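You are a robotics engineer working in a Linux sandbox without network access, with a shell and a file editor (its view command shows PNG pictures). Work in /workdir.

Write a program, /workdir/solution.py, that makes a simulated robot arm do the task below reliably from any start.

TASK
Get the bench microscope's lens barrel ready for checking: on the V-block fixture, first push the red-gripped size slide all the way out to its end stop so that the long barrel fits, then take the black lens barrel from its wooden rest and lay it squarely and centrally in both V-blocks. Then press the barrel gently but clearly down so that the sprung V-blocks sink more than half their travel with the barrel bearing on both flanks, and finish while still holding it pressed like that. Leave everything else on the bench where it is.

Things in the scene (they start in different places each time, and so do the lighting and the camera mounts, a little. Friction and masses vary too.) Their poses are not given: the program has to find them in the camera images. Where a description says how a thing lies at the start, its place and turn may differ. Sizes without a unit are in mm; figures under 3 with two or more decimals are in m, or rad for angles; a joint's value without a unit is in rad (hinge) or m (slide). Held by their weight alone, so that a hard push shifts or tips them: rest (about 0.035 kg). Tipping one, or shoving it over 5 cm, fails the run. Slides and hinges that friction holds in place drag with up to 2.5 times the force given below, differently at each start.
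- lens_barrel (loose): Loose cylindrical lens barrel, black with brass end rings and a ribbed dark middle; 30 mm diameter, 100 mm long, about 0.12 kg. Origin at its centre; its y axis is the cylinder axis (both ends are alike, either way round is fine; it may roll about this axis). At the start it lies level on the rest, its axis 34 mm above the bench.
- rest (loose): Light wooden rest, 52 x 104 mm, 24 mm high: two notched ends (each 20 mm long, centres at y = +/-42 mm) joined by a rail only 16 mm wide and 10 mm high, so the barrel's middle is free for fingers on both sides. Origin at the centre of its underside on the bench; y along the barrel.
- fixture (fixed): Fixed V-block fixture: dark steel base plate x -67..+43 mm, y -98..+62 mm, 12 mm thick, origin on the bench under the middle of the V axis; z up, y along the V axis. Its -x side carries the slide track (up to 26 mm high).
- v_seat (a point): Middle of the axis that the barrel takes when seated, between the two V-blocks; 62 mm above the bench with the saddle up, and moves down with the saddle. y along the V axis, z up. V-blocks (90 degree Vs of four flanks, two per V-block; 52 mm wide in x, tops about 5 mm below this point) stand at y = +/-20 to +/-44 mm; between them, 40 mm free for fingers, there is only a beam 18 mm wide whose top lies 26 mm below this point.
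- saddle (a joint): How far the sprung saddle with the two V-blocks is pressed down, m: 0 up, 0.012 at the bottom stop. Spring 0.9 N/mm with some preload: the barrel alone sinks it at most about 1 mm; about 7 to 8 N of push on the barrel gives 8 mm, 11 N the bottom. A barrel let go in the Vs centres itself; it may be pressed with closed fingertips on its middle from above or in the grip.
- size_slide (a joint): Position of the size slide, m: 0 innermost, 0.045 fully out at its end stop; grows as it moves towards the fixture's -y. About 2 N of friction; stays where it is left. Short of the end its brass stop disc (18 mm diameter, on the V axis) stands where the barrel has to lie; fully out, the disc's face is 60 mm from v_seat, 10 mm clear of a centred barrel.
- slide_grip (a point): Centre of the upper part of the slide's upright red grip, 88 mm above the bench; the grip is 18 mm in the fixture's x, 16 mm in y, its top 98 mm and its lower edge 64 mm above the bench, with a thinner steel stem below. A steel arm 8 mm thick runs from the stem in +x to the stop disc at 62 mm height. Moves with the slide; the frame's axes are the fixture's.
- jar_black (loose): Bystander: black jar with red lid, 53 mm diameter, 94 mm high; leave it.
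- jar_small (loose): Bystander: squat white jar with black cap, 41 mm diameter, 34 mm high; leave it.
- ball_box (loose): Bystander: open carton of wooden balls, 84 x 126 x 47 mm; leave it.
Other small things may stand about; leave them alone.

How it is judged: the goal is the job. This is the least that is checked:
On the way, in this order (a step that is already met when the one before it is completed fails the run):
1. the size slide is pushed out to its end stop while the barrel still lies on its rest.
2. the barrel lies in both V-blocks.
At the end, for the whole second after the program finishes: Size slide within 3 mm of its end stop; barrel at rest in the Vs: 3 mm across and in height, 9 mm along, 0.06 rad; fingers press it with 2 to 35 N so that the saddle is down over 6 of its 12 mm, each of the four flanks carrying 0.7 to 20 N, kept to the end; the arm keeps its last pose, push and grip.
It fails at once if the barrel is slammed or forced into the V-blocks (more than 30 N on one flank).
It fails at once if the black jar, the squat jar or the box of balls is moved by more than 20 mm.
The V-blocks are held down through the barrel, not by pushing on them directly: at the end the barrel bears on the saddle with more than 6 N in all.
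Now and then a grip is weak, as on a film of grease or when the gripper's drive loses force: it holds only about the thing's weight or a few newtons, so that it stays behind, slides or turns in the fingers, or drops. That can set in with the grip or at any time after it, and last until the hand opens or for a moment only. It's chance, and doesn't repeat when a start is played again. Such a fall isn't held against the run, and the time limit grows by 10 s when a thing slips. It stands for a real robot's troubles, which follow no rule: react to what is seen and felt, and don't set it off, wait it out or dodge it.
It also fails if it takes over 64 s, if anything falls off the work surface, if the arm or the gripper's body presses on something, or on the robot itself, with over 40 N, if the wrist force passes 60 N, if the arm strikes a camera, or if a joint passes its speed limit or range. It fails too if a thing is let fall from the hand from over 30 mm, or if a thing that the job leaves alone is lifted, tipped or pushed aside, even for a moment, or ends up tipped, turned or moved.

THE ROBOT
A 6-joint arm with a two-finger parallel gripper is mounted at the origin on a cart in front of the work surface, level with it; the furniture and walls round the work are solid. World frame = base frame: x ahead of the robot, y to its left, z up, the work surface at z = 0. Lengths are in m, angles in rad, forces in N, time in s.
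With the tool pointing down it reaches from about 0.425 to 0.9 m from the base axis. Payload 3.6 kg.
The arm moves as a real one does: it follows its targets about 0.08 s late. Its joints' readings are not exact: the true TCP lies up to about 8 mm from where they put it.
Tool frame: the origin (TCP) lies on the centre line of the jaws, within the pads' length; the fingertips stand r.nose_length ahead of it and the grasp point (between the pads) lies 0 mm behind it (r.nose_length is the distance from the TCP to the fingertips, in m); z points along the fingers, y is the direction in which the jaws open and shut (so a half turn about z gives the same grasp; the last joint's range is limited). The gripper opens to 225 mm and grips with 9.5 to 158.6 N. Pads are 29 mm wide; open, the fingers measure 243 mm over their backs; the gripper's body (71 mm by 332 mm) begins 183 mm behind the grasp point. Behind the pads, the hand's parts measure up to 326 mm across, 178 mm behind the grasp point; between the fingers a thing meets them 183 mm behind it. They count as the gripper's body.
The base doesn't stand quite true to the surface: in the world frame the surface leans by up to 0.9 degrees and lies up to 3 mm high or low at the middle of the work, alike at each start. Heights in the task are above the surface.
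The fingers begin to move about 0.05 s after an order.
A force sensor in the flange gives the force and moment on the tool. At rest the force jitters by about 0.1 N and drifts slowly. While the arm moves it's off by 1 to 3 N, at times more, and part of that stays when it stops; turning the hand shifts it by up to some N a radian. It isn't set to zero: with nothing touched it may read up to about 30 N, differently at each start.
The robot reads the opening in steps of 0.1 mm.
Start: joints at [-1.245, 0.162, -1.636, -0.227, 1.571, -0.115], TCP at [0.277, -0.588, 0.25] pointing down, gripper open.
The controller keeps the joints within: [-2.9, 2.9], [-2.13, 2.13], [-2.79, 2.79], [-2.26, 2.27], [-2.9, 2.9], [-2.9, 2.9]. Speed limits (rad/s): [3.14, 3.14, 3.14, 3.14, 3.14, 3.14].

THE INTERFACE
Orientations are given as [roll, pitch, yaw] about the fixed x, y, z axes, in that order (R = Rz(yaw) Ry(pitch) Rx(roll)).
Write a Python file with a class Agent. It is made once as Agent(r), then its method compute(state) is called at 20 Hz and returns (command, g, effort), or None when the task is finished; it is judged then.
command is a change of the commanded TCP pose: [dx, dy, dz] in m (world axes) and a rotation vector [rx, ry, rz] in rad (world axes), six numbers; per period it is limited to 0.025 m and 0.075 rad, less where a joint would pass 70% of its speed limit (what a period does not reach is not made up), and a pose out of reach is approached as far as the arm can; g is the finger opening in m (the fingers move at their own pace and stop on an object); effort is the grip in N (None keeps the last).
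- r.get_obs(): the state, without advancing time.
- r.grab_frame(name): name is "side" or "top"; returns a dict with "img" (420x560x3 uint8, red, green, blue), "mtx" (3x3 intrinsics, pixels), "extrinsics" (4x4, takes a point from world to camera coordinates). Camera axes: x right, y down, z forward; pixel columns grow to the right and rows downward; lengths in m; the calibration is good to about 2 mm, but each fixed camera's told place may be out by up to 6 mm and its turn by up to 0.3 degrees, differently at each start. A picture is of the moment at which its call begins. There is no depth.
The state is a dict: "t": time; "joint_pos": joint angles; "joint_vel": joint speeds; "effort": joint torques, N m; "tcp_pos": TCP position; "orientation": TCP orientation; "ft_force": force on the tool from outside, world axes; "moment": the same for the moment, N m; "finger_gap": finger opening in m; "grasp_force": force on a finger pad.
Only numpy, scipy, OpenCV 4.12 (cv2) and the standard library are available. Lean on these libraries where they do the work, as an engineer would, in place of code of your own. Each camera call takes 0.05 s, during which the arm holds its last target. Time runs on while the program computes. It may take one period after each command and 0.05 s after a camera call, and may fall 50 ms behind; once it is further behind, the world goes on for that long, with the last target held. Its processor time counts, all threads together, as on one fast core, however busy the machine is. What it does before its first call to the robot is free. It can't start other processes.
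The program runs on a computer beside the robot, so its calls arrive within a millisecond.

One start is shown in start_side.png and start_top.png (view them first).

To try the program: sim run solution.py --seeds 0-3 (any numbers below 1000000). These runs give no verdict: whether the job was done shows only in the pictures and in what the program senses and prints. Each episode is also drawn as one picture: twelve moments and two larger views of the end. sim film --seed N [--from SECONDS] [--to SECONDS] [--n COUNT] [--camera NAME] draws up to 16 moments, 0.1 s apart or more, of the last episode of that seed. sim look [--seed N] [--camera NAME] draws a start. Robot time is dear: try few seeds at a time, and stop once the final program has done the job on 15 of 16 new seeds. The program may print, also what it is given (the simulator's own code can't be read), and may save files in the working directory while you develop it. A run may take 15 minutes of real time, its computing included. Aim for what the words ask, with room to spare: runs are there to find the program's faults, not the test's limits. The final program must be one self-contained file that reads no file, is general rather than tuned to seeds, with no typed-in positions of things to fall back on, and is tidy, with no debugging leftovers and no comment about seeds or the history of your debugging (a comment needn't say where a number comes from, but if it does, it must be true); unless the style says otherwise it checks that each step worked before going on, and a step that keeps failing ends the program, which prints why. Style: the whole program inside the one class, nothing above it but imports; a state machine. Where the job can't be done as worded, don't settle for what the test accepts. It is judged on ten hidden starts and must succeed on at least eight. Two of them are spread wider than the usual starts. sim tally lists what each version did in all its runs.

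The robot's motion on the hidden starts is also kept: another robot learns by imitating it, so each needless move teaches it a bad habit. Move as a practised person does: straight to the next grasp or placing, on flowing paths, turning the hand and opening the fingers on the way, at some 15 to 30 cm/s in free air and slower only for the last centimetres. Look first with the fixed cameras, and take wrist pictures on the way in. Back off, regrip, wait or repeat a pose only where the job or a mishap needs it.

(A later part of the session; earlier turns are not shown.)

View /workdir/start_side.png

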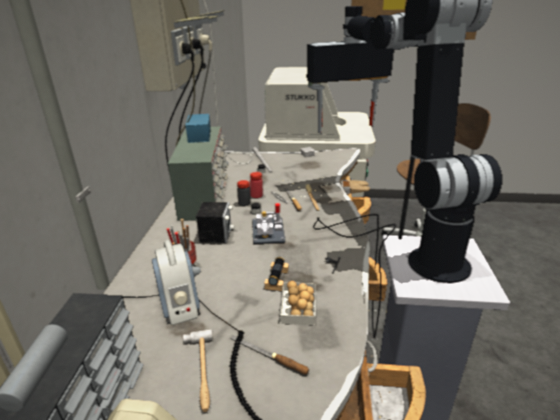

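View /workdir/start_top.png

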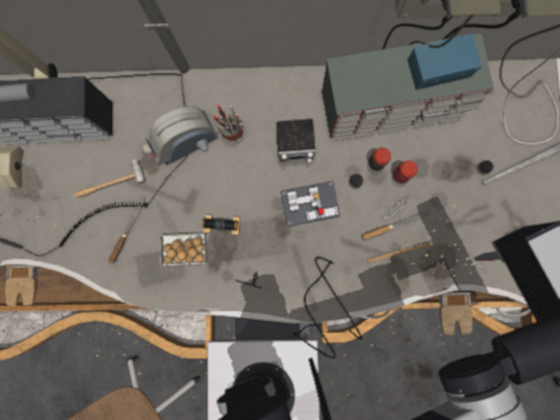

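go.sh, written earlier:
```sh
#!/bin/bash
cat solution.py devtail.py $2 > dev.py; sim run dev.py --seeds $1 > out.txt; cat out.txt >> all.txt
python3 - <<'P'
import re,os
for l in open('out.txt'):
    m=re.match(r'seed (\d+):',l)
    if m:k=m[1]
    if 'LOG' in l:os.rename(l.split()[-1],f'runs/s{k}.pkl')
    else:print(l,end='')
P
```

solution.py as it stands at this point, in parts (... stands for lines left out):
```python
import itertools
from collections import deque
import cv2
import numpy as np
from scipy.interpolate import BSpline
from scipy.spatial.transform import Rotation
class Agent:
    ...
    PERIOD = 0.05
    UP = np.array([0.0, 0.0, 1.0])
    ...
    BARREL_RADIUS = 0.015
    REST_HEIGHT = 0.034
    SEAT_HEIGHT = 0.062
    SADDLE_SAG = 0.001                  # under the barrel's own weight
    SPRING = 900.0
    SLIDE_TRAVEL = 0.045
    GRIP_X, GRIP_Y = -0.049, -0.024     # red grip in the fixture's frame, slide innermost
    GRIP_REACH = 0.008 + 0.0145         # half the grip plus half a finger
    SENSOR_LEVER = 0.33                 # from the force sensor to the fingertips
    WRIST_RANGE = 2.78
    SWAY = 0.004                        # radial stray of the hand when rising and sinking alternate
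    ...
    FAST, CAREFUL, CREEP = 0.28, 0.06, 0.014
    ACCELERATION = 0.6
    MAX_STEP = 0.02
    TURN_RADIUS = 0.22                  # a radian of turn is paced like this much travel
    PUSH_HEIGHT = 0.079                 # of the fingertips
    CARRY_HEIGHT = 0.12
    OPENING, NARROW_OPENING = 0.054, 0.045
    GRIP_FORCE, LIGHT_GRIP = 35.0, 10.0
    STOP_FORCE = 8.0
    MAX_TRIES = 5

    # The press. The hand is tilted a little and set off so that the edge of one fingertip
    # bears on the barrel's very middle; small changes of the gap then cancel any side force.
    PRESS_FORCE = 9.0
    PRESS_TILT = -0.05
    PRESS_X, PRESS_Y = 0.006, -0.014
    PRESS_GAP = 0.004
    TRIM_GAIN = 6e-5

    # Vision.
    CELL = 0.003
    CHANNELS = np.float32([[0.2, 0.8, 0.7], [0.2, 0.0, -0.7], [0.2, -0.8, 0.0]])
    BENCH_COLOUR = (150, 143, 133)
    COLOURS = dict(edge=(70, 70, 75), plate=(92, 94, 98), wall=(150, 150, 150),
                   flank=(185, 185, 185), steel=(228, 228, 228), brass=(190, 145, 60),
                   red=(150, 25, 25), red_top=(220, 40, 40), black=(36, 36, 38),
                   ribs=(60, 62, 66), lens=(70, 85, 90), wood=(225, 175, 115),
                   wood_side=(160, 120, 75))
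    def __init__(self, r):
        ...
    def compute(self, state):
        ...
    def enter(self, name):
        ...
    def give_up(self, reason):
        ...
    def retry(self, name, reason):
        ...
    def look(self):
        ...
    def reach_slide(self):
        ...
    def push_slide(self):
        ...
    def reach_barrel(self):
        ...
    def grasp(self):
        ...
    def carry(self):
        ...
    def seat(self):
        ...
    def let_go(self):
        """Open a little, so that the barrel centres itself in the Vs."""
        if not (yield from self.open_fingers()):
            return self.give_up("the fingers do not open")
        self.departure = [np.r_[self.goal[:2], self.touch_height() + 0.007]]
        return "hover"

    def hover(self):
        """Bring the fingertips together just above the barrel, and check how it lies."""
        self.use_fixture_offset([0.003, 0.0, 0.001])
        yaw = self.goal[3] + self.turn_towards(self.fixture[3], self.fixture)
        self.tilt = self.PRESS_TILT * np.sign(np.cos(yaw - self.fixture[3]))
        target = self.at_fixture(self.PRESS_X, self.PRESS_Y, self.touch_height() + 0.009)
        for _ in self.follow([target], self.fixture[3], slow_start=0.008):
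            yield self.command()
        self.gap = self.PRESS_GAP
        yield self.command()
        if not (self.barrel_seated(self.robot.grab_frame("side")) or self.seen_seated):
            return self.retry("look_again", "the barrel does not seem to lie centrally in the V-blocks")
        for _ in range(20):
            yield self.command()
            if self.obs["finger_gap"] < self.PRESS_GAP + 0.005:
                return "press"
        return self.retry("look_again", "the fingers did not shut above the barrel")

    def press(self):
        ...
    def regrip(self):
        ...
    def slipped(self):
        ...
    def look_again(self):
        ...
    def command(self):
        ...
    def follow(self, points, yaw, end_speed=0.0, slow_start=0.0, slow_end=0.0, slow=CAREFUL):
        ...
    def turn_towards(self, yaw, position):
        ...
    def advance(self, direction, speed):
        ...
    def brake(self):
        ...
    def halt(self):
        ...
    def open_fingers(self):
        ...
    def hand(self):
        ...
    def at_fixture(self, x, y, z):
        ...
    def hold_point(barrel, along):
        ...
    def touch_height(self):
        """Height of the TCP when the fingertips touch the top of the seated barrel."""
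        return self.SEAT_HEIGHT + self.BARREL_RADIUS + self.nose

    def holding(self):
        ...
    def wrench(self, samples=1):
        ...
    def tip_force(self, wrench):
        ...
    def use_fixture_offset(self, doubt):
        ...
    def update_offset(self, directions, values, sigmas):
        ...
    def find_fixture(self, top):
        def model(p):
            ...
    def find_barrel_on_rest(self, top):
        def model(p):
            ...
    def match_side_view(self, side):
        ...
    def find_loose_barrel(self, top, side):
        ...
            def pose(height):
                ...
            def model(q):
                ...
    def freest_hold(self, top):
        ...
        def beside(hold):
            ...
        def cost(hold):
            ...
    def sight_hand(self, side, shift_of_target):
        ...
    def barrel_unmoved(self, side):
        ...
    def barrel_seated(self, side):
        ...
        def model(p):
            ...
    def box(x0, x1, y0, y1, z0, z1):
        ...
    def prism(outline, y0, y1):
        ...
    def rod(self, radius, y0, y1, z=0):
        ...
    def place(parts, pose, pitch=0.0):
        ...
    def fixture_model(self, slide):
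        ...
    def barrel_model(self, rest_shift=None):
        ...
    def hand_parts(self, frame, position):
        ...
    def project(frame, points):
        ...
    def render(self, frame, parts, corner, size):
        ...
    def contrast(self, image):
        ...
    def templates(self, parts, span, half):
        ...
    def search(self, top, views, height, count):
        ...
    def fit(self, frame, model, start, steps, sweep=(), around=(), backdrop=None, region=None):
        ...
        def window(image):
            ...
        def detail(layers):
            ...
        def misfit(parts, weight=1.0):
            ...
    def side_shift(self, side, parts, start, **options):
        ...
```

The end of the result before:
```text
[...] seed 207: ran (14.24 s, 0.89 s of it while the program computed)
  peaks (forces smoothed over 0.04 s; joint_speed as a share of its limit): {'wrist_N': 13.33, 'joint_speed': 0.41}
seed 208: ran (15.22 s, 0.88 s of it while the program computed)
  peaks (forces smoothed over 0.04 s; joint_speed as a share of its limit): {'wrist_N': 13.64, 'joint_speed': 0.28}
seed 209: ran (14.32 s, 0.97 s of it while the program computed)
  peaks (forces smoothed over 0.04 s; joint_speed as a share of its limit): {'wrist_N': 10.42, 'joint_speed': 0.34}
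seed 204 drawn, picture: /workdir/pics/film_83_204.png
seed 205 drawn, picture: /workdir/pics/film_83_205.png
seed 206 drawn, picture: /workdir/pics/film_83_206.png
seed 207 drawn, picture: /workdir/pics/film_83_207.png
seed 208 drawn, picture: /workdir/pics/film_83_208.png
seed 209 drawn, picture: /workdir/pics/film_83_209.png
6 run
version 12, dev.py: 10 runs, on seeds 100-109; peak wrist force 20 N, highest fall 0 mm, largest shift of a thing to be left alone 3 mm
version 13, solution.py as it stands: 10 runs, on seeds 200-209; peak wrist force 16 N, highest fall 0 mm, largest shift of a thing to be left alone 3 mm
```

```bash
cd /workdir && ./go.sh 206; cat show.py; python3 show.py 206 11 14.2
```

View /workdir/pics/film_83_206.png

```text
seed 206: ran (25.84 s, 2.09 s of it while the program computed)
  peaks (forces smoothed over 0.04 s; joint_speed as a share of its limit): {'wrist_N': 11.48, 'joint_speed': 0.3}
  printed:
      1.12 look -> reach_slide hand [ 277.2 -587.6  249. ] off [0. 0. 0.]
         fit reach_slide [  2.4 -15.8] 0.94 0.028s
      3.87 reach_slide -> push_slide hand [ 532.7 -170.9   94.3] off [ 3.  11.3 -6.2]
      5.27 push_slide -> reach_barrel hand [ 525.1 -215.8   93.9] off [ 3.5  5.  -9.3]
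         fit reach_barrel [ -3.1 -13.8] 0.85 0.028s
      8.12 reach_barrel -> grasp hand [527.7 200.4  35.9] off [ -1.3   5.1 -10.6]
      8.42 grasp -> carry hand [527.5 200.7  34.7] off [ -1.3   5.1 -10.6]
      10.82 carry -> seat hand [ 582.3 -176.1   76.3] off [ 3.5  5.  -9.3]
      11.22 seat -> let_go hand [ 579.8 -175.8   64.5] off [ 3.5  5.  -9.3]
      11.37 let_go -> hover hand [ 579.5 -175.7   62.7] off [ 3.5  5.  -9.3]
         fit hover [ -0.3 -14.7] 0.79 0.027s
         fit hover [ 0.3 -2.4] 0.48 0.036s
      12.37 hover -> press hand [ 588.6 -191.3   99.5] off [ 1.3  5.  -9.5]
    13.8 s: the saddle did not sink evenly under the press
      13.77 press -> look_again hand [ 583.9 -190.3   85.9] off [ 1.3  5.  -9.5]
      16.39 look_again -> hover hand [ 443.6 -425.9  170.5] off [ 1.3  5.  -9.5]
      FOUND [ 579.3 -177.7   61.1 -117.9] 0.0
         fit hover [ -0.2 -14.6] 0.79 0.032s
         fit hover [ 0.5 -3.4] 0.47 0.092s
      19.16 hover -> press hand [ 583.4 -189.3   96. ] off [ 1.7  5.  -9.4]
      21.01 press -> done hand [ 585.4 -190.3   85.4] off [ 1.7  5.  -9.4]
      HOLD side 0.09..0.09 axial 1.91..1.91 push 8.5 pad 8.9..8.9 gap 6.0
      TRUTH across, along, yaw, slide [-0.3 -1.5  2.5 46.2] 0.79
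seed 206 drawn, picture: /workdir/pics/film_84_206.png
1 run
import pickle,sys,numpy as np
np.set_printoptions(suppress=True,linewidth=200,precision=2)
d=pickle.load(open(f'runs/s{sys.argv[1]}.pkl','rb'));f=d['fixture'];c,s=np.cos(f[3]),np.sin(f[3]);R=np.array([[c,s,0],[-s,c,0],[0,0,1]])
for l in d['log']:
    if float(sys.argv[2])<=l['t']<=float(sys.argv[3]):
        print('%.2f %-12s'%(l['t'],l['state']),(R@(l['tcp_pos']-l['offset']-f[:3])*1000).round(1),(R@(l['sent'][:3]-l['tcp_pos'])*1000).round(1),'F',R@l['ft_force'],'M',R@l['moment'],'%.1f %.1f'%(1000*l['finger_gap'],l['grasp_force']))
11.02 seat         [ 0.9 -0.6 69.4] [-1.7  0.7 -4.4] F [7.08 4.34 2.1 ] M [-0.   -0.19  0.36] 29.5 35.0
11.07 seat         [ 0.6 -0.5 68.1] [-1.3  0.6 -4.1] F [6.97 3.88 3.06] M [-0.03 -0.21  0.4 ] 29.5 35.0
11.12 seat         [ 0.3 -0.5 66.8] [-1.   0.6 -3.8] F [6.8  3.72 2.94] M [-0.04 -0.2   0.38] 29.5 35.0
11.17 seat         [ 0.1 -0.4 65.6] [-0.7  0.6 -3.6] F [4.77 4.3  5.04] M [-0.12  0.4   0.32] 29.5 35.0
11.22 let_go       [-0.  -0.5 64.5] [-0.6  0.6 -2.5] F [4.83 4.74 5.57] M [-0.06  0.56  0.3 ] 29.5 35.0
11.27 let_go       [-0.1 -0.5 63.5] [-0.5  0.6 -1.5] F [4.8  4.07 5.62] M [-0.03  0.66  0.4 ] 29.8 10.0
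11.32 let_go       [-0.3 -0.4 62.9] [-0.3  0.5 -0.9] F [6.63 3.67 1.67] M [-0.04 -0.24  0.35] 32.8 0.0
11.37 hover        [-0.4 -0.4 62.7] [ 1.7 -0.7  0.8] F [7.19 3.97 2.71] M [-0.03 -0.26  0.37] 38.1 0.0
11.42 hover        [-0.4 -0.5 62.6] [ 3.5 -0.3  3.9] F [7.11 4.32 3.54] M [-0.04 -0.2   0.37] 42.6 0.0
11.47 hover        [-0.6 -0.8 62.5] [ 4.1 -0.   7. ] F [6.6  2.35 2.15] M [-0.14 -0.14  0.38] 44.2 0.0
11.52 hover        [-0.1 -2.  63.2] [ 3.5  0.9 10.7] F [6.81 2.59 3.85] M [-0.12 -0.25  0.38] 44.7 0.0
11.57 hover        [ 0.  -2.4 64.2] [ 3.5  0.4 15.7] F [8.02 3.43 0.19] M [-0.02 -0.32  0.38] 44.9 0.0
11.62 hover        [-0.4 -2.4 66.8] [ 4.6 -1.6 20.3] F [ 6.17  4.75 -1.5 ] M [ 0.13 -0.17  0.37] 45.0 0.0
11.67 hover        [-0.1 -2.8 72.1] [ 5.3 -3.9 20.2] F [6.18 6.05 1.21] M [ 0.25 -0.14  0.37] 45.0 0.0
11.72 hover        [ 1.2 -4.2 79. ] [ 5.2 -5.7 16.3] F [6.6  5.2  4.68] M [ 0.23 -0.18  0.39] 45.0 0.0
11.77 hover        [ 2.8 -6.5 85.4] [ 4.5 -5.8 11.1] F [7.3  3.48 4.54] M [ 0.21 -0.19  0.39] 45.0 0.0
11.82 hover        [ 4.4 -9.3 90.2] [ 3.4 -4.4  6.7] F [7.67 3.11 4.97] M [ 0.06 -0.21  0.37] 45.0 0.0
11.87 hover        [  6.  -11.2  93.4] [ 2.  -3.1  3.6] F [7.85 3.73 4.22] M [ 0.04 -0.27  0.37] 45.0 0.0
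11.92 hover        [  6.9 -12.   94.8] [ 1.1 -2.5  2.2] F [7.01 3.88 4.41] M [ 0.09 -0.26  0.37] 45.0 0.0
11.97 hover        [  7.6 -12.2  95.5] [ 0.5 -2.2  1.5] F [7.16 3.92 3.03] M [ 0.14 -0.25  0.39] 45.0 0.0
12.02 hover        [  9.9 -12.   96. ] [-1.5 -2.4  1. ] F [7.57 4.32 2.86] M [ 0.15 -0.22  0.38] 45.0 0.0
12.12 hover        [ 10.1 -12.6  96.7] [-2.  -1.8  0.3] F [7.45 4.9  1.78] M [ 0.29 -0.11  0.38] 36.6 0.0
12.17 hover        [ 10.3 -13.3  97.7] [-2.3 -1.1 -0.7] F [7.06 3.45 3.38] M [ 0.18 -0.15  0.38] 30.4 0.0
12.22 hover        [ 10.5 -13.9  98.8] [-2.5 -0.5 -1.8] F [6.59 4.35 4.02] M [ 0.17 -0.12  0.36] 23.7 0.0
12.27 hover        [ 10.6 -14.3  99.3] [-2.5 -0.1 -2.3] F [6.82 4.67 3.66] M [ 0.19 -0.11  0.37] 17.1 0.0
12.32 hover        [ 10.6 -14.6  99.4] [-2.5  0.2 -2.4] F [6.81 4.37 3.19] M [ 0.21 -0.11  0.36] 10.4 0.0
12.37 press        [ 10.6 -14.8  99.5] [-4.5  2.  -3.8] F [6.83 3.85 2.44] M [ 0.18 -0.17  0.38] 6.2 0.0
12.42 press        [ 10.1 -14.8  99.3] [-5.9  1.7 -4.8] F [9.56 4.07 6.1 ] M [ 0.09 -0.54  0.42] 4.7 0.0
12.47 press        [  7.7 -14.3  97.8] [-5.1  0.9 -4.5] F [7.72 4.17 3.14] M [ 0.16 -0.21  0.4 ] 4.3 0.0
12.52 press        [  5.4 -13.6  96. ] [-2.5  0.2 -4. ] F [7.34 4.75 2.43] M [ 0.33 -0.2   0.39] 4.1 0.0
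12.57 press        [  3.7 -13.5  94.5] [-0.6  0.1 -3.8] F [5.93 3.42 2.33] M [ 0.14 -0.04  0.36] 4.1 0.0
12.62 press        [  3.2 -13.6  93.9] [ 0.1  0.1 -4.4] F [6.74 4.81 2.67] M [ 0.41 -0.18  0.38] 4.0 0.7
12.67 press        [  3.6 -13.8  94. ] [-0.1  0.3 -5.7] F [6.26 4.14 4.18] M [0.26 0.08 0.39] 4.0 0.6
12.72 press        [  4.3 -14.   94.1] [-0.7  0.5 -7.1] F [6.78 4.52 6.85] M [0.24 0.06 0.4 ] 4.0 0.8
12.77 press        [  4.9 -14.1  93.5] [-1.1  0.6 -7.5] F [6.06 4.01 7.26] M [0.24 0.13 0.37] 4.0 1.1
12.82 press        [  5.1 -14.2  92.1] [-1.1  0.6 -7. ] F [5.59 4.39 6.81] M [0.27 0.28 0.38] 4.0 1.8
12.87 press        [  5.  -14.2  90.3] [-0.9  0.6 -6. ] F [5.5  4.08 7.87] M [0.22 0.35 0.37] 4.1 2.5
12.92 press        [  5.1 -14.2  88.9] [-0.8  0.5 -5.2] F [5.08 4.76 8.78] M [0.25 0.44 0.36] 4.1 3.1
12.97 press        [  5.1 -14.2  87.7] [-0.8  0.6 -4.5] F [ 4.13  5.12 10.37] M [0.31 0.67 0.35] 4.2 3.6
13.02 press        [  5.2 -14.3  86.9] [-0.8  0.6 -3.9] F [ 4.42  4.72 11.24] M [0.38 0.74 0.32] 4.3 3.9
13.07 press        [  5.3 -14.3  86.3] [-1.   0.6 -3.6] F [ 4.5   5.59 11.4 ] M [0.49 0.74 0.33] 4.4 4.1
13.12 press        [  5.4 -14.3  86. ] [-1.1  0.6 -3.2] F [ 4.86  5.29 11.78] M [0.58 0.74 0.35] 4.5 4.3
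13.17 press        [  5.6 -14.3  85.8] [-1.2  0.6 -3.1] F [ 4.9   5.59 11.52] M [0.69 0.69 0.36] 4.6 4.3
13.22 press        [  5.6 -14.4  85.7] [-1.2  0.7 -3. ] F [ 5.18  5.88 11.63] M [0.78 0.6  0.35] 4.9 4.4
13.27 press        [  5.6 -14.3  85.8] [-1.3  0.7 -3. ] F [ 5.63  5.85 11.92] M [0.85 0.43 0.36] 5.0 4.2
13.32 press        [  5.7 -14.3  85.8] [-1.3  0.7 -3. ] F [ 6.02  6.41 11.99] M [0.9  0.26 0.35] 5.1 4.2
13.37 press        [  5.7 -14.3  85.8] [-1.3  0.6 -3. ] F [ 6.38  6.66 11.81] M [0.97 0.13 0.35] 5.2 4.2
13.42 press        [  5.7 -14.3  85.9] [-1.4  0.7 -3.1] F [ 6.61  6.7  11.41] M [0.99 0.03 0.38] 5.3 4.2
13.47 press        [  5.8 -14.4  85.9] [-1.4  0.7 -3.1] F [ 6.63  6.69 11.61] M [ 1.03 -0.04  0.36] 5.3 4.2
13.52 press        [  5.8 -14.4  85.9] [-1.4  0.7 -3.1] F [ 6.92  7.07 11.27] M [ 1.03 -0.09  0.37] 5.4 4.2
13.57 press        [  5.8 -14.4  85.9] [-1.5  0.7 -3.1] F [ 6.8   7.01 11.41] M [ 1.05 -0.12  0.36] 5.4 4.2
13.62 press        [  5.8 -14.4  85.9] [-1.4  0.7 -3.1] F [ 7.01  6.94 11.83] M [ 1.05 -0.13  0.38] 5.4 4.2
13.67 press        [  5.8 -14.4  85.9] [-1.5  0.7 -3.1] F [ 6.99  6.75 11.37] M [ 1.06 -0.14  0.36] 5.4 4.2
13.72 press        [  5.8 -14.3  85.9] [-1.4  0.7 -3.1] F [ 7.03  6.88 11.51] M [ 1.05 -0.13  0.36] 5.4 4.2
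13.77 look_again   [  5.8 -14.3  85.9] [ 1.9 -1.   1.5] F [ 7.12  6.95 11.53] M [ 1.06 -0.13  0.36] 5.4 4.2
13.82 look_again   [  5.8 -14.5  85.9] [ 3.6 -0.5  4.5] F [ 7.44  9.97 11.83] M [ 1.43 -0.27  0.37] 5.4 4.2
13.87 look_again   [  5.9 -15.8  86.4] [3.3 0.8 6.9] F [7.21 5.51 8.61] M [ 0.68 -0.59  0.36] 8.4 3.7
13.92 look_again   [  6.6 -16.4  87.7] [2.3 1.5 8.7] F [10.19  3.32 10.56] M [ 0.14 -0.89  0.42] 13.8 3.2
13.97 look_again   [  6.2 -16.5  88.7] [ 2.5  1.6 12.2] F [9.   3.22 5.34] M [ 0.02 -0.52  0.42] 20.0 2.1
14.02 look_again   [  5.3 -16.2  90.4] [ 3.2  1.3 16.5] F [7.45 3.42 0.56] M [ 0.01 -0.33  0.4 ] 26.7 0.3
14.07 look_again   [  4.7 -15.6  93.7] [ 3.7  0.8 20.7] F [ 7.53  3.6  -0.34] M [ 0.09 -0.26  0.39] 33.3 0.0
14.12 look_again   [  4.5 -15.6  98.8] [ 3.7  0.8 24.6] F [ 8.12  4.65 -1.54] M [ 0.06 -0.25  0.38] 39.9 0.0
14.17 look_again   [  4.4 -15.6 105.5] [ 3.6  0.8 26.2] F [ 7.62  4.15 -0.2 ] M [ 0.04 -0.23  0.39] 43.3 0.0
```

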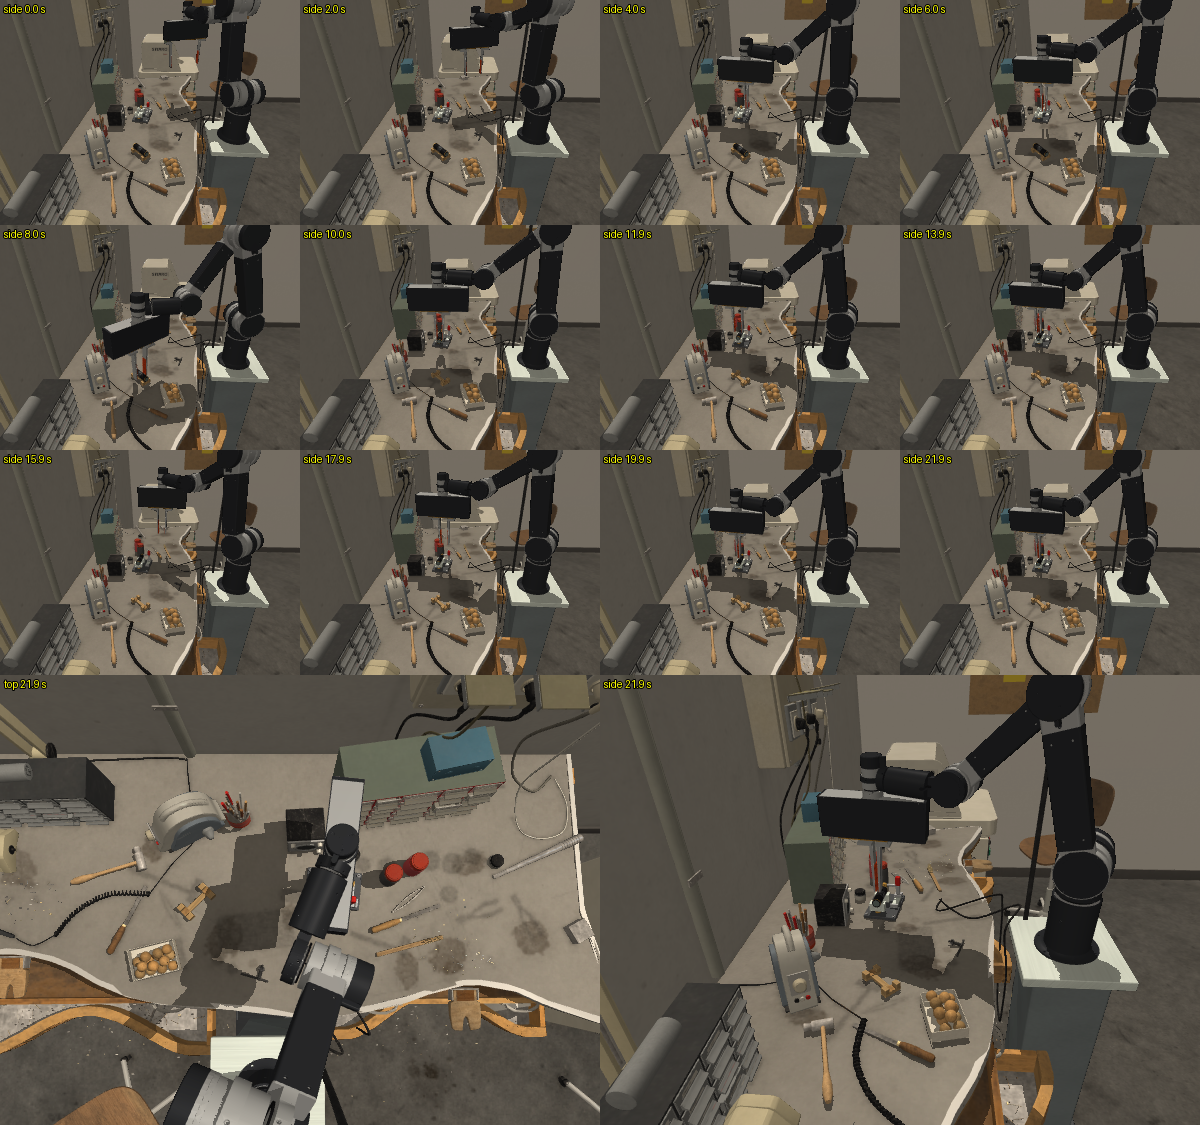

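```bash
cd /workdir && cat > heights.py <<'P'
import pickle,sys,numpy as np
np.set_printoptions(suppress=True,precision=1,linewidth=200)
for k in sys.argv[1:]:
    d=pickle.load(open(f'runs/s{k}.pkl','rb'));L=d['log']
    P=[l for l in L if l['state']=='press']
    h=lambda l:(l['tcp_pos']-l['offset'])[2]*1000
    c=[h(l)+2*l['grasp_force']/0.9 for l in P[:28] if 1.5<l['grasp_force']<3.5]
    first=next(h(l) for l in P if l['grasp_force']>0.3)
    S=[l for l in L if l['state']=='let_go'][0]
    G=[l for l in L if l['state']=='carry'][0]
    print(k,'contact-88: %.1f first %.1f'%(np.mean(c)-88,first-88),'end %.1f'%(h(P[-1])-88),'seat-62 %.1f'%(h(S)-62),'grasp-34 %.1f'%(h(G)-34),'off seat',S['offset']*1000,'off grasp',G['offset']*1000,'fix',d['fixture']*1000,'shift',d['fixture_shift']*1000,d['barrel_shift']*1000)
P
python3 heights.py 100 101 102 103 104 105 106 107 108 109 206 2 5 6 7 3 16
```

```text
100 contact-88: 6.7 first 4.5 end -4.4 seat-62 -1.0 grasp-34 0.7 off seat [ 0.7 11.7 -8.8] off grasp [  0.1  11.9 -12.1] fix [ 509.8  -16.1    0.  -316.8] shift [-5.9  5. ] [-7.  9.]
101 contact-88: 6.0 first 4.1 end -5.4 seat-62 -2.8 grasp-34 0.7 off seat [-1.4  4.8 -5.7] off grasp [-4.   4.8 -7.8] fix [ 599.3 -157.2    0.    70.8] shift [-0.1 -4.9] [-0.1 -3.1]
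102 contact-88: 3.9 first 1.9 end -6.6 seat-62 0.1 grasp-34 0.7 off seat [-8.8  0.1 -4.9] off grasp [-10.    0.1  -5.5] fix [ 576.1  -73.9    0.  -135.3] shift [  7.7 -10.3] [ 6.9 -8.3]
103 contact-88: 5.3 first 3.4 end -5.2 seat-62 1.1 grasp-34 0.7 off seat [-1.7 -6.9 -6.1] off grasp [-5.  -6.9 -8.7] fix [ 466.3 -127.2    0.   253.7] shift [ 3.6 -5.3] [ 3.9 -2.4]
104 contact-88: 5.5 first 4.4 end -5.0 seat-62 -2.0 grasp-34 0.8 off seat [ 4.4  2.7 -6.4] off grasp [ 2.9  2.9 -8.9] fix [ 464.8  -70.2    0.  -261.2] shift [-0.9 -3.5] [-2.7 -0.3]
105 contact-88: 4.0 first 2.0 end -8.1 seat-62 3.4 grasp-34 0.7 off seat [-7.4 -5.4 -5.5] off grasp [-9.2 -5.4 -5.9] fix [603.6 -16.4   0.    2.9] shift [ 8.8 -8.8] [ 8.  -7.8]
106 contact-88: 4.9 first 3.2 end -5.5 seat-62 -2.0 grasp-34 0.7 off seat [ 1.8  8.1 -5. ] off grasp [-0.9  8.3 -8.8] fix [ 504.5 -178.7    0.   -22.6] shift [-3.8 -1.9] [-4.   1.8]
107 contact-88: 6.4 first 5.0 end -3.8 seat-62 0.0 grasp-34 1.3 off seat [-1.9  9.2 -7. ] off grasp [-4.3  9.2 -7.2] fix [ 449.9 -162.4    0.   163.2] shift [-4.3  2.4] [-3.3  5.3]
108 contact-88: 4.5 first 1.8 end -7.1 seat-62 1.4 grasp-34 1.0 off seat [-0.3  8.5 -5.9] off grasp [-3.1  8.5 -5.2] fix [ 564.3 -143.8    0.  -103.9] shift [-5.   3.8] [-5.4  4.9]
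109 contact-88: 6.2 first 3.6 end -4.8 seat-62 0.2 grasp-34 1.0 off seat [ 2.9 13.1 -6.9] off grasp [ 0.6 13.1 -7.6] fix [ 543.9 -170.2    0.  -117.3] shift [-2.5  9.4] [-3.4 11.4]
206 contact-88: 7.9 first 5.9 end -2.6 seat-62 2.5 grasp-34 0.7 off seat [ 3.5  5.  -9.3] off grasp [ -1.3   5.1 -10.6] fix [ 579.9 -175.4    0.  -118.6] shift [-1.4 -3.8] [-1.5 -3.7]
2 contact-88: 4.2 first 2.3 end -7.0 seat-62 1.1 grasp-34 0.7 off seat [-4.4  1.3 -5.9] off grasp [-9.6  1.5 -8.8] fix [ 525.2  -31.9    0.  -287. ] shift [-3.8  5.8] [-1.2  6.5]
5 contact-88: 5.8 first 4.7 end -4.5 seat-62 0.1 grasp-34 0.7 off seat [ 1.3  3.6 -7.2] off grasp [-3.6  3.7 -8.7] fix [ 564.6 -125.7    0.  -151.9] shift [-2.4 -0.8] [-0.   0.5]
6 contact-88: 5.4 first 3.8 end -5.3 seat-62 2.0 grasp-34 0.7 off seat [-1.4  6.6 -5.9] off grasp [-3.3  6.6 -5.8] fix [ 456.3 -144.1    0.   -86.8] shift [1.5 1.2] [-1.7  3.7]
7 contact-88: 4.3 first 1.4 end -7.6 seat-62 -3.0 grasp-34 0.7 off seat [-4.6  2.8 -6.6] off grasp [-3.7  2.9 -7.8] fix [ 620.6   12.3    0.  -188.5] shift [-0.3  0.1] [-1.1  2.3]
3 contact-88: 3.8 first 1.2 end -6.0 seat-62 -3.1 grasp-34 0.8 off seat [-1.7  9.2 -5.1] off grasp [-2.3  9.4 -8.1] fix [458.  -81.2   0.   56.1] shift [ 0.7 -2.7] [-1.1 -0.6]
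16 contact-88: 5.0 first 3.1 end -6.1 seat-62 1.1 grasp-34 0.7 off seat [ 1.8  8.8 -4.8] off grasp [ 1.7  9.  -7.6] fix [ 453.9 -142.6    0.  -107.7] shift [-5.9 -2.3] [-7.2  0.4]
```

```bash
cd /workdir && python3 - <<'P'
s=open('solution.py').read()
def rep(a,b):
    global s
    assert s.count(a)==1,a
    s=s.replace(a,b)
rep("""    PRESS_GAP = 0.004
""","""    PRESS_GAP = 0.004
    TOUCH_ALLOWANCE = 0.004             # the tips meet the barrel this much higher than the pictures suggest
""")
rep("return self.SEAT_HEIGHT + self.BARREL_RADIUS + self.nose","return self.SEAT_HEIGHT + self.BARREL_RADIUS + self.nose + self.TOUCH_ALLOWANCE")
rep("self.touch_height() + 0.007]]","self.touch_height() + 0.004]]")
rep("self.touch_height() + 0.009)","self.touch_height() + 0.006)")
open('solution.py','w').write(s)
P
awk 'length>120' solution.py; grep -n "touch_height" solution.py; ./go.sh 206 | grep -v "fit reach\|printed\|drawn"
```

```text
266:        self.departure = [np.r_[self.goal[:2], self.touch_height() + 0.004]]
274:        target = self.at_fixture(self.PRESS_X, self.PRESS_Y, self.touch_height() + 0.006)
299:            if height < self.touch_height() - 0.018 or at_wrist > 2 * self.PRESS_FORCE:
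308:                if contact - height > 0.0065 and abs(contact - self.touch_height()) < 0.008:
447:    def touch_height(self):
seed 206: ran (18.59 s, 1.14 s of it while the program computed)
  peaks (forces smoothed over 0.04 s; joint_speed as a share of its limit): {'wrist_N': 10.55, 'joint_speed': 0.3}
      1.07 look -> reach_slide hand [ 277.2 -587.6  249. ] off [0. 0. 0.]
      3.82 reach_slide -> push_slide hand [ 532.7 -170.9   94.3] off [ 3.  11.4 -6.3]
      5.22 push_slide -> reach_barrel hand [ 525.1 -215.8   94. ] off [ 3.6  5.1 -9.4]
      8.07 reach_barrel -> grasp hand [527.7 200.4  35.9] off [ -1.3   5.1 -10.7]
      8.37 grasp -> carry hand [527.5 200.7  34.7] off [ -1.3   5.1 -10.7]
      10.77 carry -> seat hand [ 582.3 -176.1   76.3] off [ 3.6  5.1 -9.4]
      11.17 seat -> let_go hand [ 579.8 -175.8   64.6] off [ 3.6  5.1 -9.4]
      11.32 let_go -> hover hand [ 579.5 -175.7   62.7] off [ 3.6  5.1 -9.4]
         fit hover [ -0.5 -16.2] 0.79 0.028s
         fit hover [ 0.2 -2.1] 0.50 0.032s
      12.32 hover -> press hand [ 587.6 -191.    99.8] off [  1.    5.1 -10.5]
      13.77 press -> done hand [ 584.1 -190.4   86.9] off [  1.    5.1 -10.5]
      HOLD side -0.02..-0.02 axial 2.68..2.68 push 8.2 pad 8.4..8.4 gap 5.5
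      TRUTH across, along, yaw, slide [-0.3 -0.4  1.5 46.1] 0.79
1 run
```

```bash
cd /workdir && sim run solution.py --seeds 300-307
```

```text
seed 300: ran (14.3 s, 0.9 s of it while the program computed)
  peaks (forces smoothed over 0.04 s; joint_speed as a share of its limit): {'wrist_N': 9.02, 'joint_speed': 0.31}
seed 301: ran (14.7 s, 1.05 s of it while the program computed)
  peaks (forces smoothed over 0.04 s; joint_speed as a share of its limit): {'wrist_N': 16.84, 'joint_speed': 0.35}
seed 302: ran (14.92 s, 0.88 s of it while the program computed)
  peaks (forces smoothed over 0.04 s; joint_speed as a share of its limit): {'wrist_N': 10.34, 'joint_speed': 0.26}
seed 303: ran (14.23 s, 0.93 s of it while the program computed)
  peaks (forces smoothed over 0.04 s; joint_speed as a share of its limit): {'wrist_N': 13.14, 'joint_speed': 0.31}
seed 304: ran (15.26 s, 1.01 s of it while the program computed)
  peaks (forces smoothed over 0.04 s; joint_speed as a share of its limit): {'wrist_N': 12.6, 'joint_speed': 0.4}
seed 305: ran (14.22 s, 0.97 s of it while the program computed)
  peaks (forces smoothed over 0.04 s; joint_speed as a share of its limit): {'wrist_N': 15.89, 'joint_speed': 0.27}
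seed 306: ran (15.05 s, 0.95 s of it while the program computed)
  peaks (forces smoothed over 0.04 s; joint_speed as a share of its limit): {'wrist_N': 19.43, 'joint_speed': 0.38}
seed 307: ran (13.51 s, 0.96 s of it while the program computed)
  peaks (forces smoothed over 0.04 s; joint_speed as a share of its limit): {'wrist_N': 12.4, 'joint_speed': 0.26}
seed 300 drawn, picture: /workdir/pics/film_93_300.png
seed 301 drawn, picture: /workdir/pics/film_93_301.png
seed 302 drawn, picture: /workdir/pics/film_93_302.png
seed 303 drawn, picture: /workdir/pics/film_93_303.png
seed 304 drawn, picture: /workdir/pics/film_93_304.png
seed 305 drawn, picture: /workdir/pics/film_93_305.png
seed 306 drawn, picture: /workdir/pics/film_93_306.png
seed 307 drawn, picture: /workdir/pics/film_93_307.png
8 run
```

```bash
cd /workdir && sim run solution.py --seeds 308-315; sim tally | tail -2
python3 - <<'P'
import cv2,glob,numpy as np
T=[]
for k in range(300,316):
    im=cv2.imread(sorted(glob.glob(f'pics/film_*_{k}.png'))[-1])
    c=cv2.resize(im[830:1040,790:1010],None,fx=1.8,fy=1.8,interpolation=cv2.INTER_CUBIC)
    cv2.putText(c,str(k),(5,22),0,0.7,(0,255,255),2);T.append(c)
cv2.imwrite('pics/ends.png',np.vstack([np.hstack(T[i:i+4]) for i in range(0,16,4)]))
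P
```

```text
seed 308: ran (14.93 s, 0.98 s of it while the program computed)
  peaks (forces smoothed over 0.04 s; joint_speed as a share of its limit): {'wrist_N': 14.62, 'joint_speed': 0.28}
seed 309: ran (14.33 s, 0.98 s of it while the program computed)
  peaks (forces smoothed over 0.04 s; joint_speed as a share of its limit): {'wrist_N': 15.59, 'joint_speed': 0.27}
seed 310: ran (14.82 s, 0.97 s of it while the program computed)
  peaks (forces smoothed over 0.04 s; joint_speed as a share of its limit): {'wrist_N': 15.88, 'joint_speed': 0.3}
seed 311: ran (24.73 s, 1.48 s of it while the program computed)
  peaks (forces smoothed over 0.04 s; joint_speed as a share of its limit): {'wrist_N': 14.75, 'joint_speed': 0.24}
  printed:
    12.5 s: the barrel does not seem to lie centrally in the V-blocks
seed 312: ran (15.83 s, 0.88 s of it while the program computed)
  peaks (forces smoothed over 0.04 s; joint_speed as a share of its limit): {'wrist_N': 10.18, 'joint_speed': 0.34}
seed 313: ran (14.66 s, 0.86 s of it while the program computed)
  peaks (forces smoothed over 0.04 s; joint_speed as a share of its limit): {'wrist_N': 10.66, 'joint_speed': 0.29}
seed 314: ran (15.45 s, 0.9 s of it while the program computed)
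  peaks (forces smoothed over 0.04 s; joint_speed as a share of its limit): {'wrist_N': 11.79, 'joint_speed': 0.28}
seed 315: ran (13.95 s, 0.85 s of it while the program computed)
  peaks (forces smoothed over 0.04 s; joint_speed as a share of its limit): {'wrist_N': 13.79, 'joint_speed': 0.24}
seed 308 drawn, picture: /workdir/pics/film_101_308.png
seed 309 drawn, picture: /workdir/pics/film_101_309.png
seed 310 drawn, picture: /workdir/pics/film_101_310.png
seed 311 drawn, picture: /workdir/pics/film_101_311.png
seed 312 drawn, picture: /workdir/pics/film_101_312.png
seed 313 drawn, picture: /workdir/pics/film_101_313.png
seed 314 drawn, picture: /workdir/pics/film_101_314.png
seed 315 drawn, picture: /workdir/pics/film_101_315.png
8 run
version 15, dev.py: 1 runs, on seeds 206; peak wrist force 11 N, highest fall 0 mm, largest shift of a thing to be left alone 1 mm
version 16, solution.py as it stands: 16 runs, on seeds 300-315; peak wrist force 19 N, highest fall 0 mm, largest shift of a thing to be left alone 4 mm
```

View /workdir/pics/ends.png

View /workdir/pics/film_101_311.png

```bash
cd /workdir && ./go.sh 311
```

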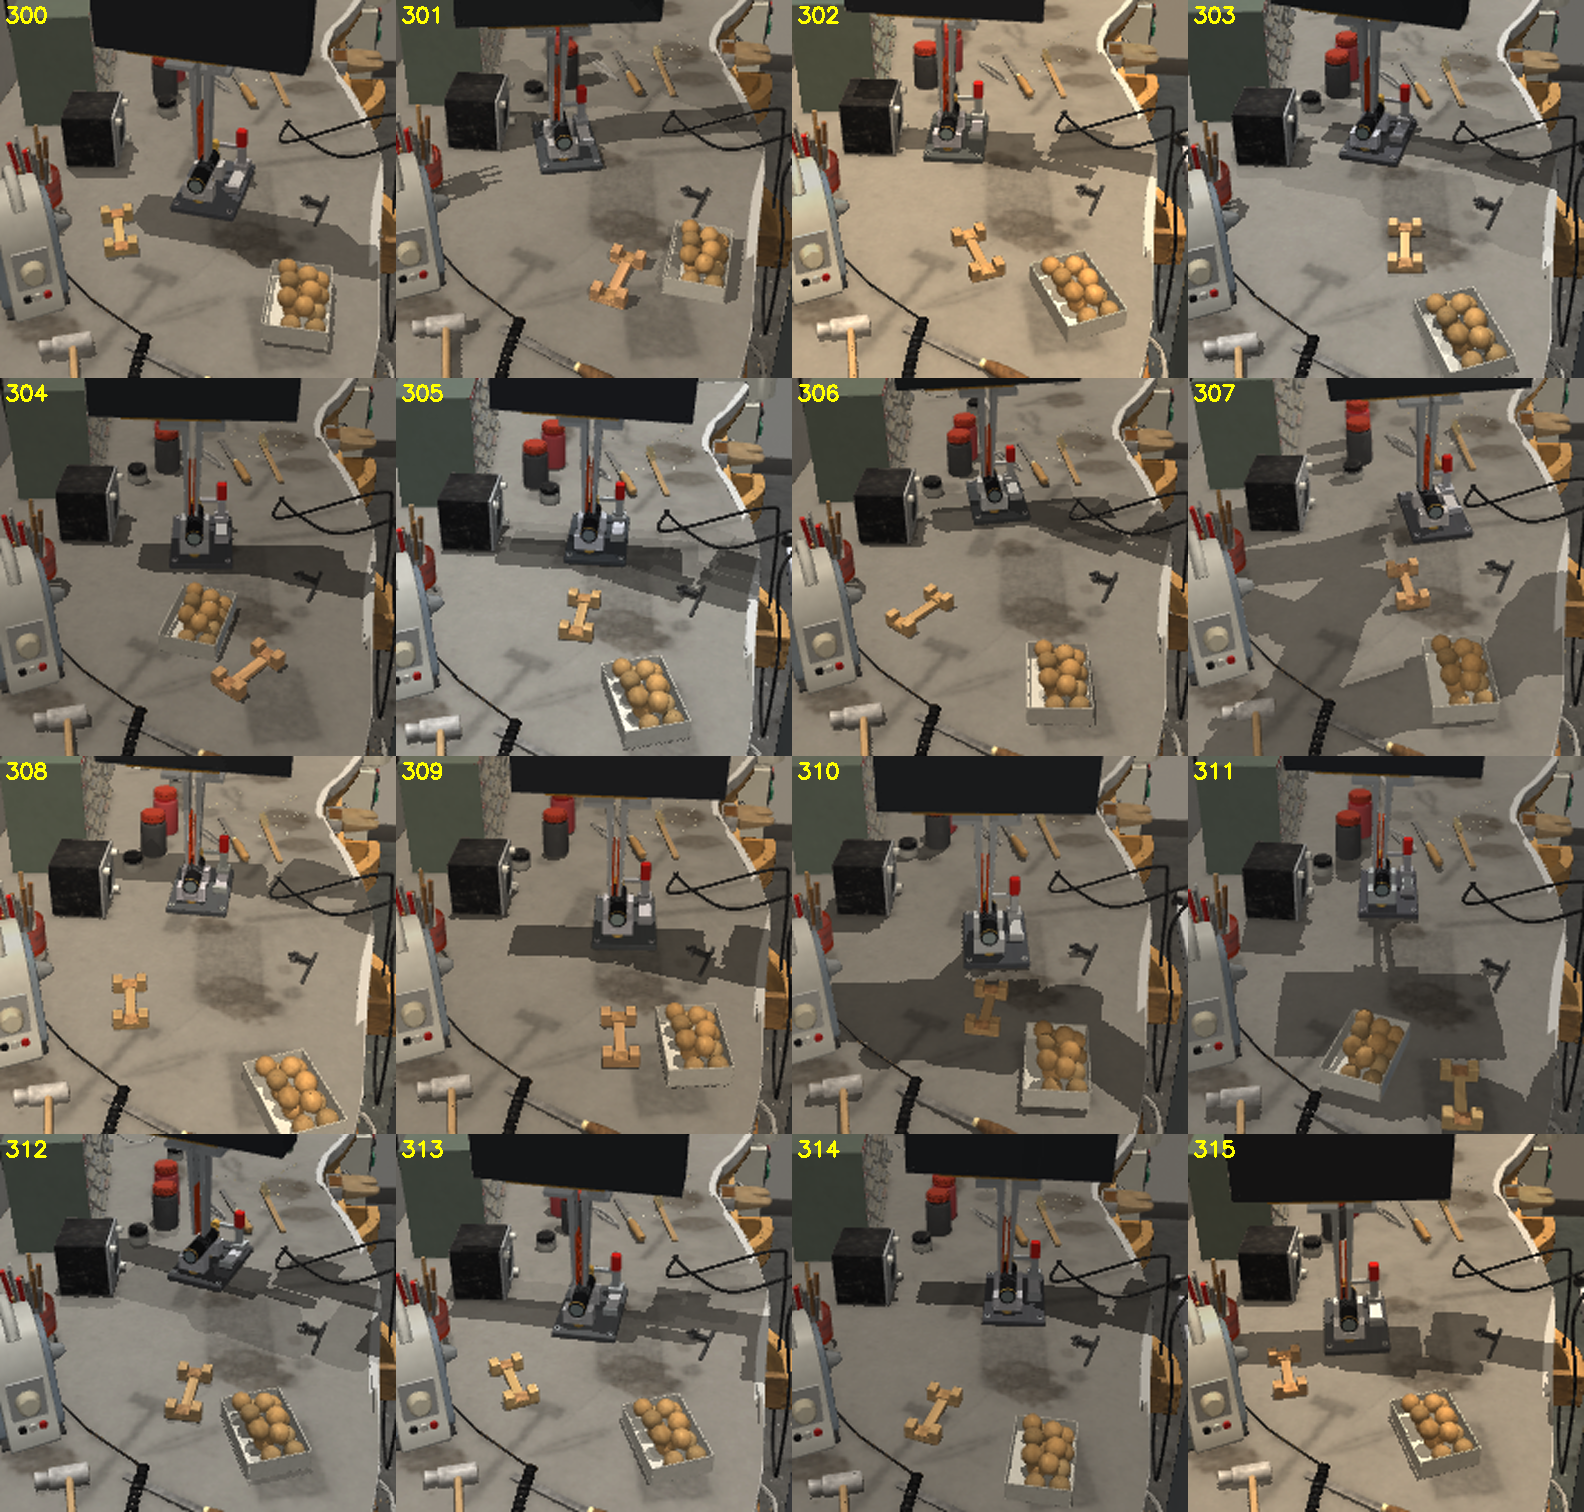

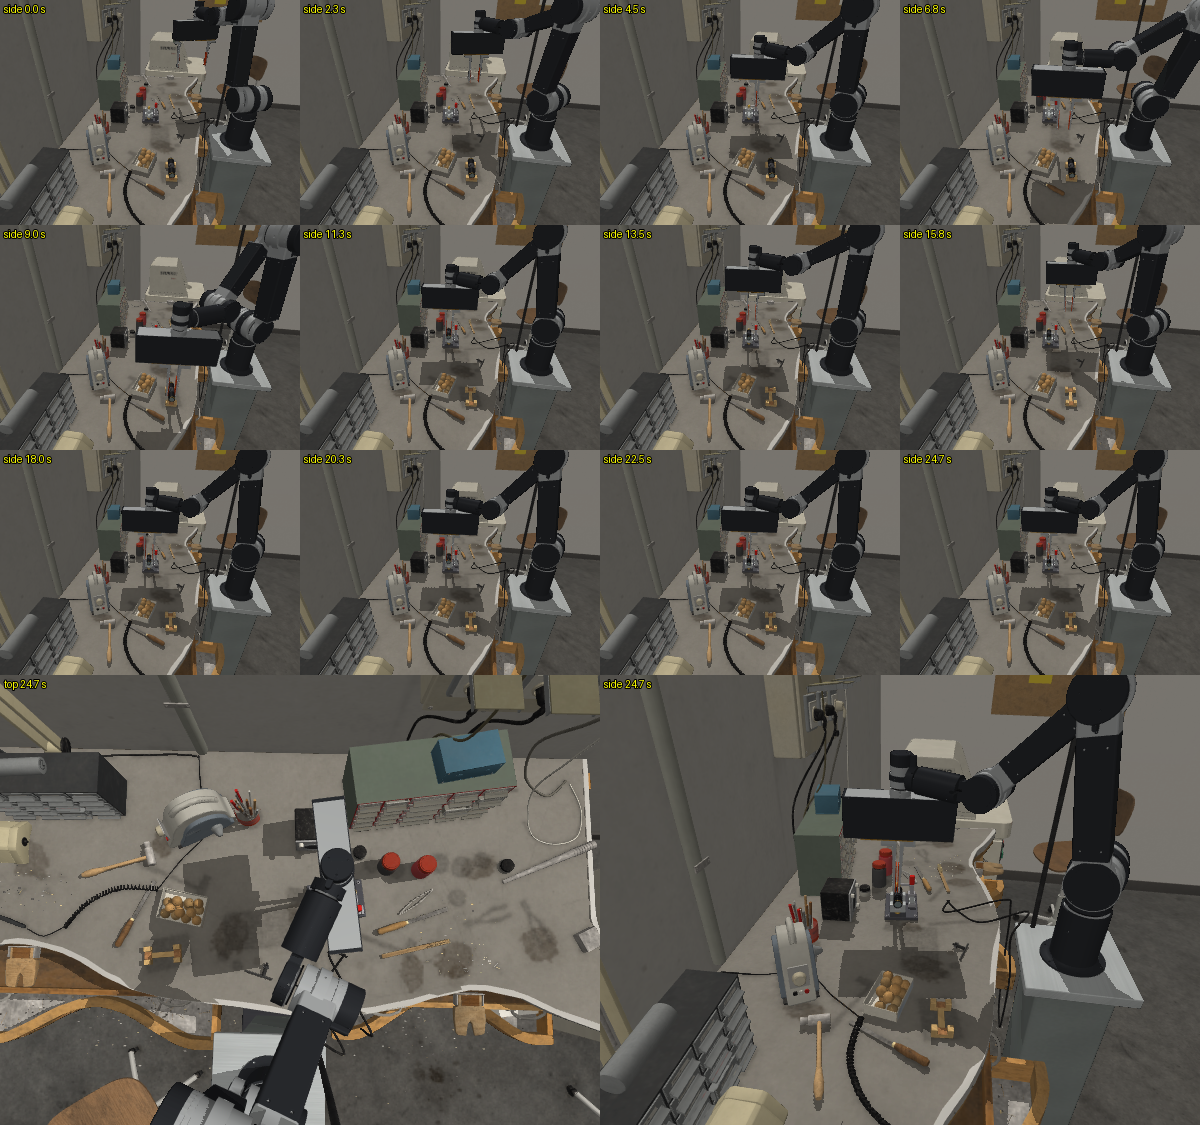

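```text
seed 311: ran (28.38 s, 1.78 s of it while the program computed)
  peaks (forces smoothed over 0.04 s; joint_speed as a share of its limit): {'wrist_N': 17.3, 'joint_speed': 0.24}
  printed:
      1.11 look -> reach_slide hand [ 277.3 -587.6  249.1] off [0. 0. 0.]
         fit reach_slide [  2.3 -14. ] 0.88 0.032s
      3.81 reach_slide -> push_slide hand [ 502.1 -153.2   93.9] off [-8.8  7.2 -4.4]
      5.41 push_slide -> reach_barrel hand [ 509.  -210.2   93.7] off [-8.   1.3 -7.4]
         fit reach_barrel [ -1.6 -10.3] 0.85 0.040s
      8.51 reach_barrel -> grasp hand [372.  312.7  35.9] off [-11.1   1.   -4.6]
      8.81 grasp -> carry hand [371.6 312.4  34.7] off [-11.1   1.   -4.6]
      11.41 carry -> seat hand [ 550.7 -156.2   73.8] off [-8.   1.3 -7.4]
      11.76 seat -> let_go hand [ 551.2 -157.9   66.2] off [-8.   1.3 -7.4]
      11.91 let_go -> hover hand [ 550.3 -157.6   63.9] off [-8.   1.3 -7.4]
         fit hover [  1.  -12.1] 0.77 0.044s
         fit hover [-1.3 -6.7] 0.62 0.036s
    12.6 s: the barrel does not seem to lie centrally in the V-blocks
      12.56 hover -> look_again hand [ 561.7 -169.8   97.4] off [-9.3  1.2 -6.9]
      15.11 look_again -> reach_barrel hand [ 429.1 -396.5  170.5] off [-9.3  1.2 -6.9]
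      FOUND [ 551.  -162.2   61.3  139. ] 0.0059999999999999915
         fit reach_barrel [  1.9 -12.8] 0.84 0.028s
      18.77 reach_barrel -> grasp hand [ 550.1 -156.4   65.4] off [-9.3  1.2 -7.4]
      19.02 grasp -> carry hand [ 550.1 -156.6   64.7] off [-9.3  1.2 -7.4]
      20.32 carry -> seat hand [ 549.3 -151.9   79. ] off [-8.   1.3 -7.4]
      20.87 seat -> let_go hand [ 548.7 -151.5   64.1] off [-8.   1.3 -7.4]
      21.02 let_go -> hover hand [ 548.8 -151.5   62.5] off [-8.   1.3 -7.4]
         fit hover [  0.9 -11.4] 0.77 0.032s
         fit hover [-1.3 -1.7] 0.59 0.036s
      22.02 hover -> press hand [ 562.9 -171.7  100.1] off [-10.7   1.1  -6.4]
      23.57 press -> done hand [ 558.1 -170.6   82.8] off [-10.7   1.1  -6.4]
      HOLD side 0.03..0.03 axial 2.53..2.53 push 8.7 pad 8.6..8.6 gap 5.2
      TRUTH across, along, yaw, slide [-0.1 -0.6 -1.8 45.7] 0.80
seed 311 drawn, picture: /workdir/pics/film_102_311.png
1 run
```

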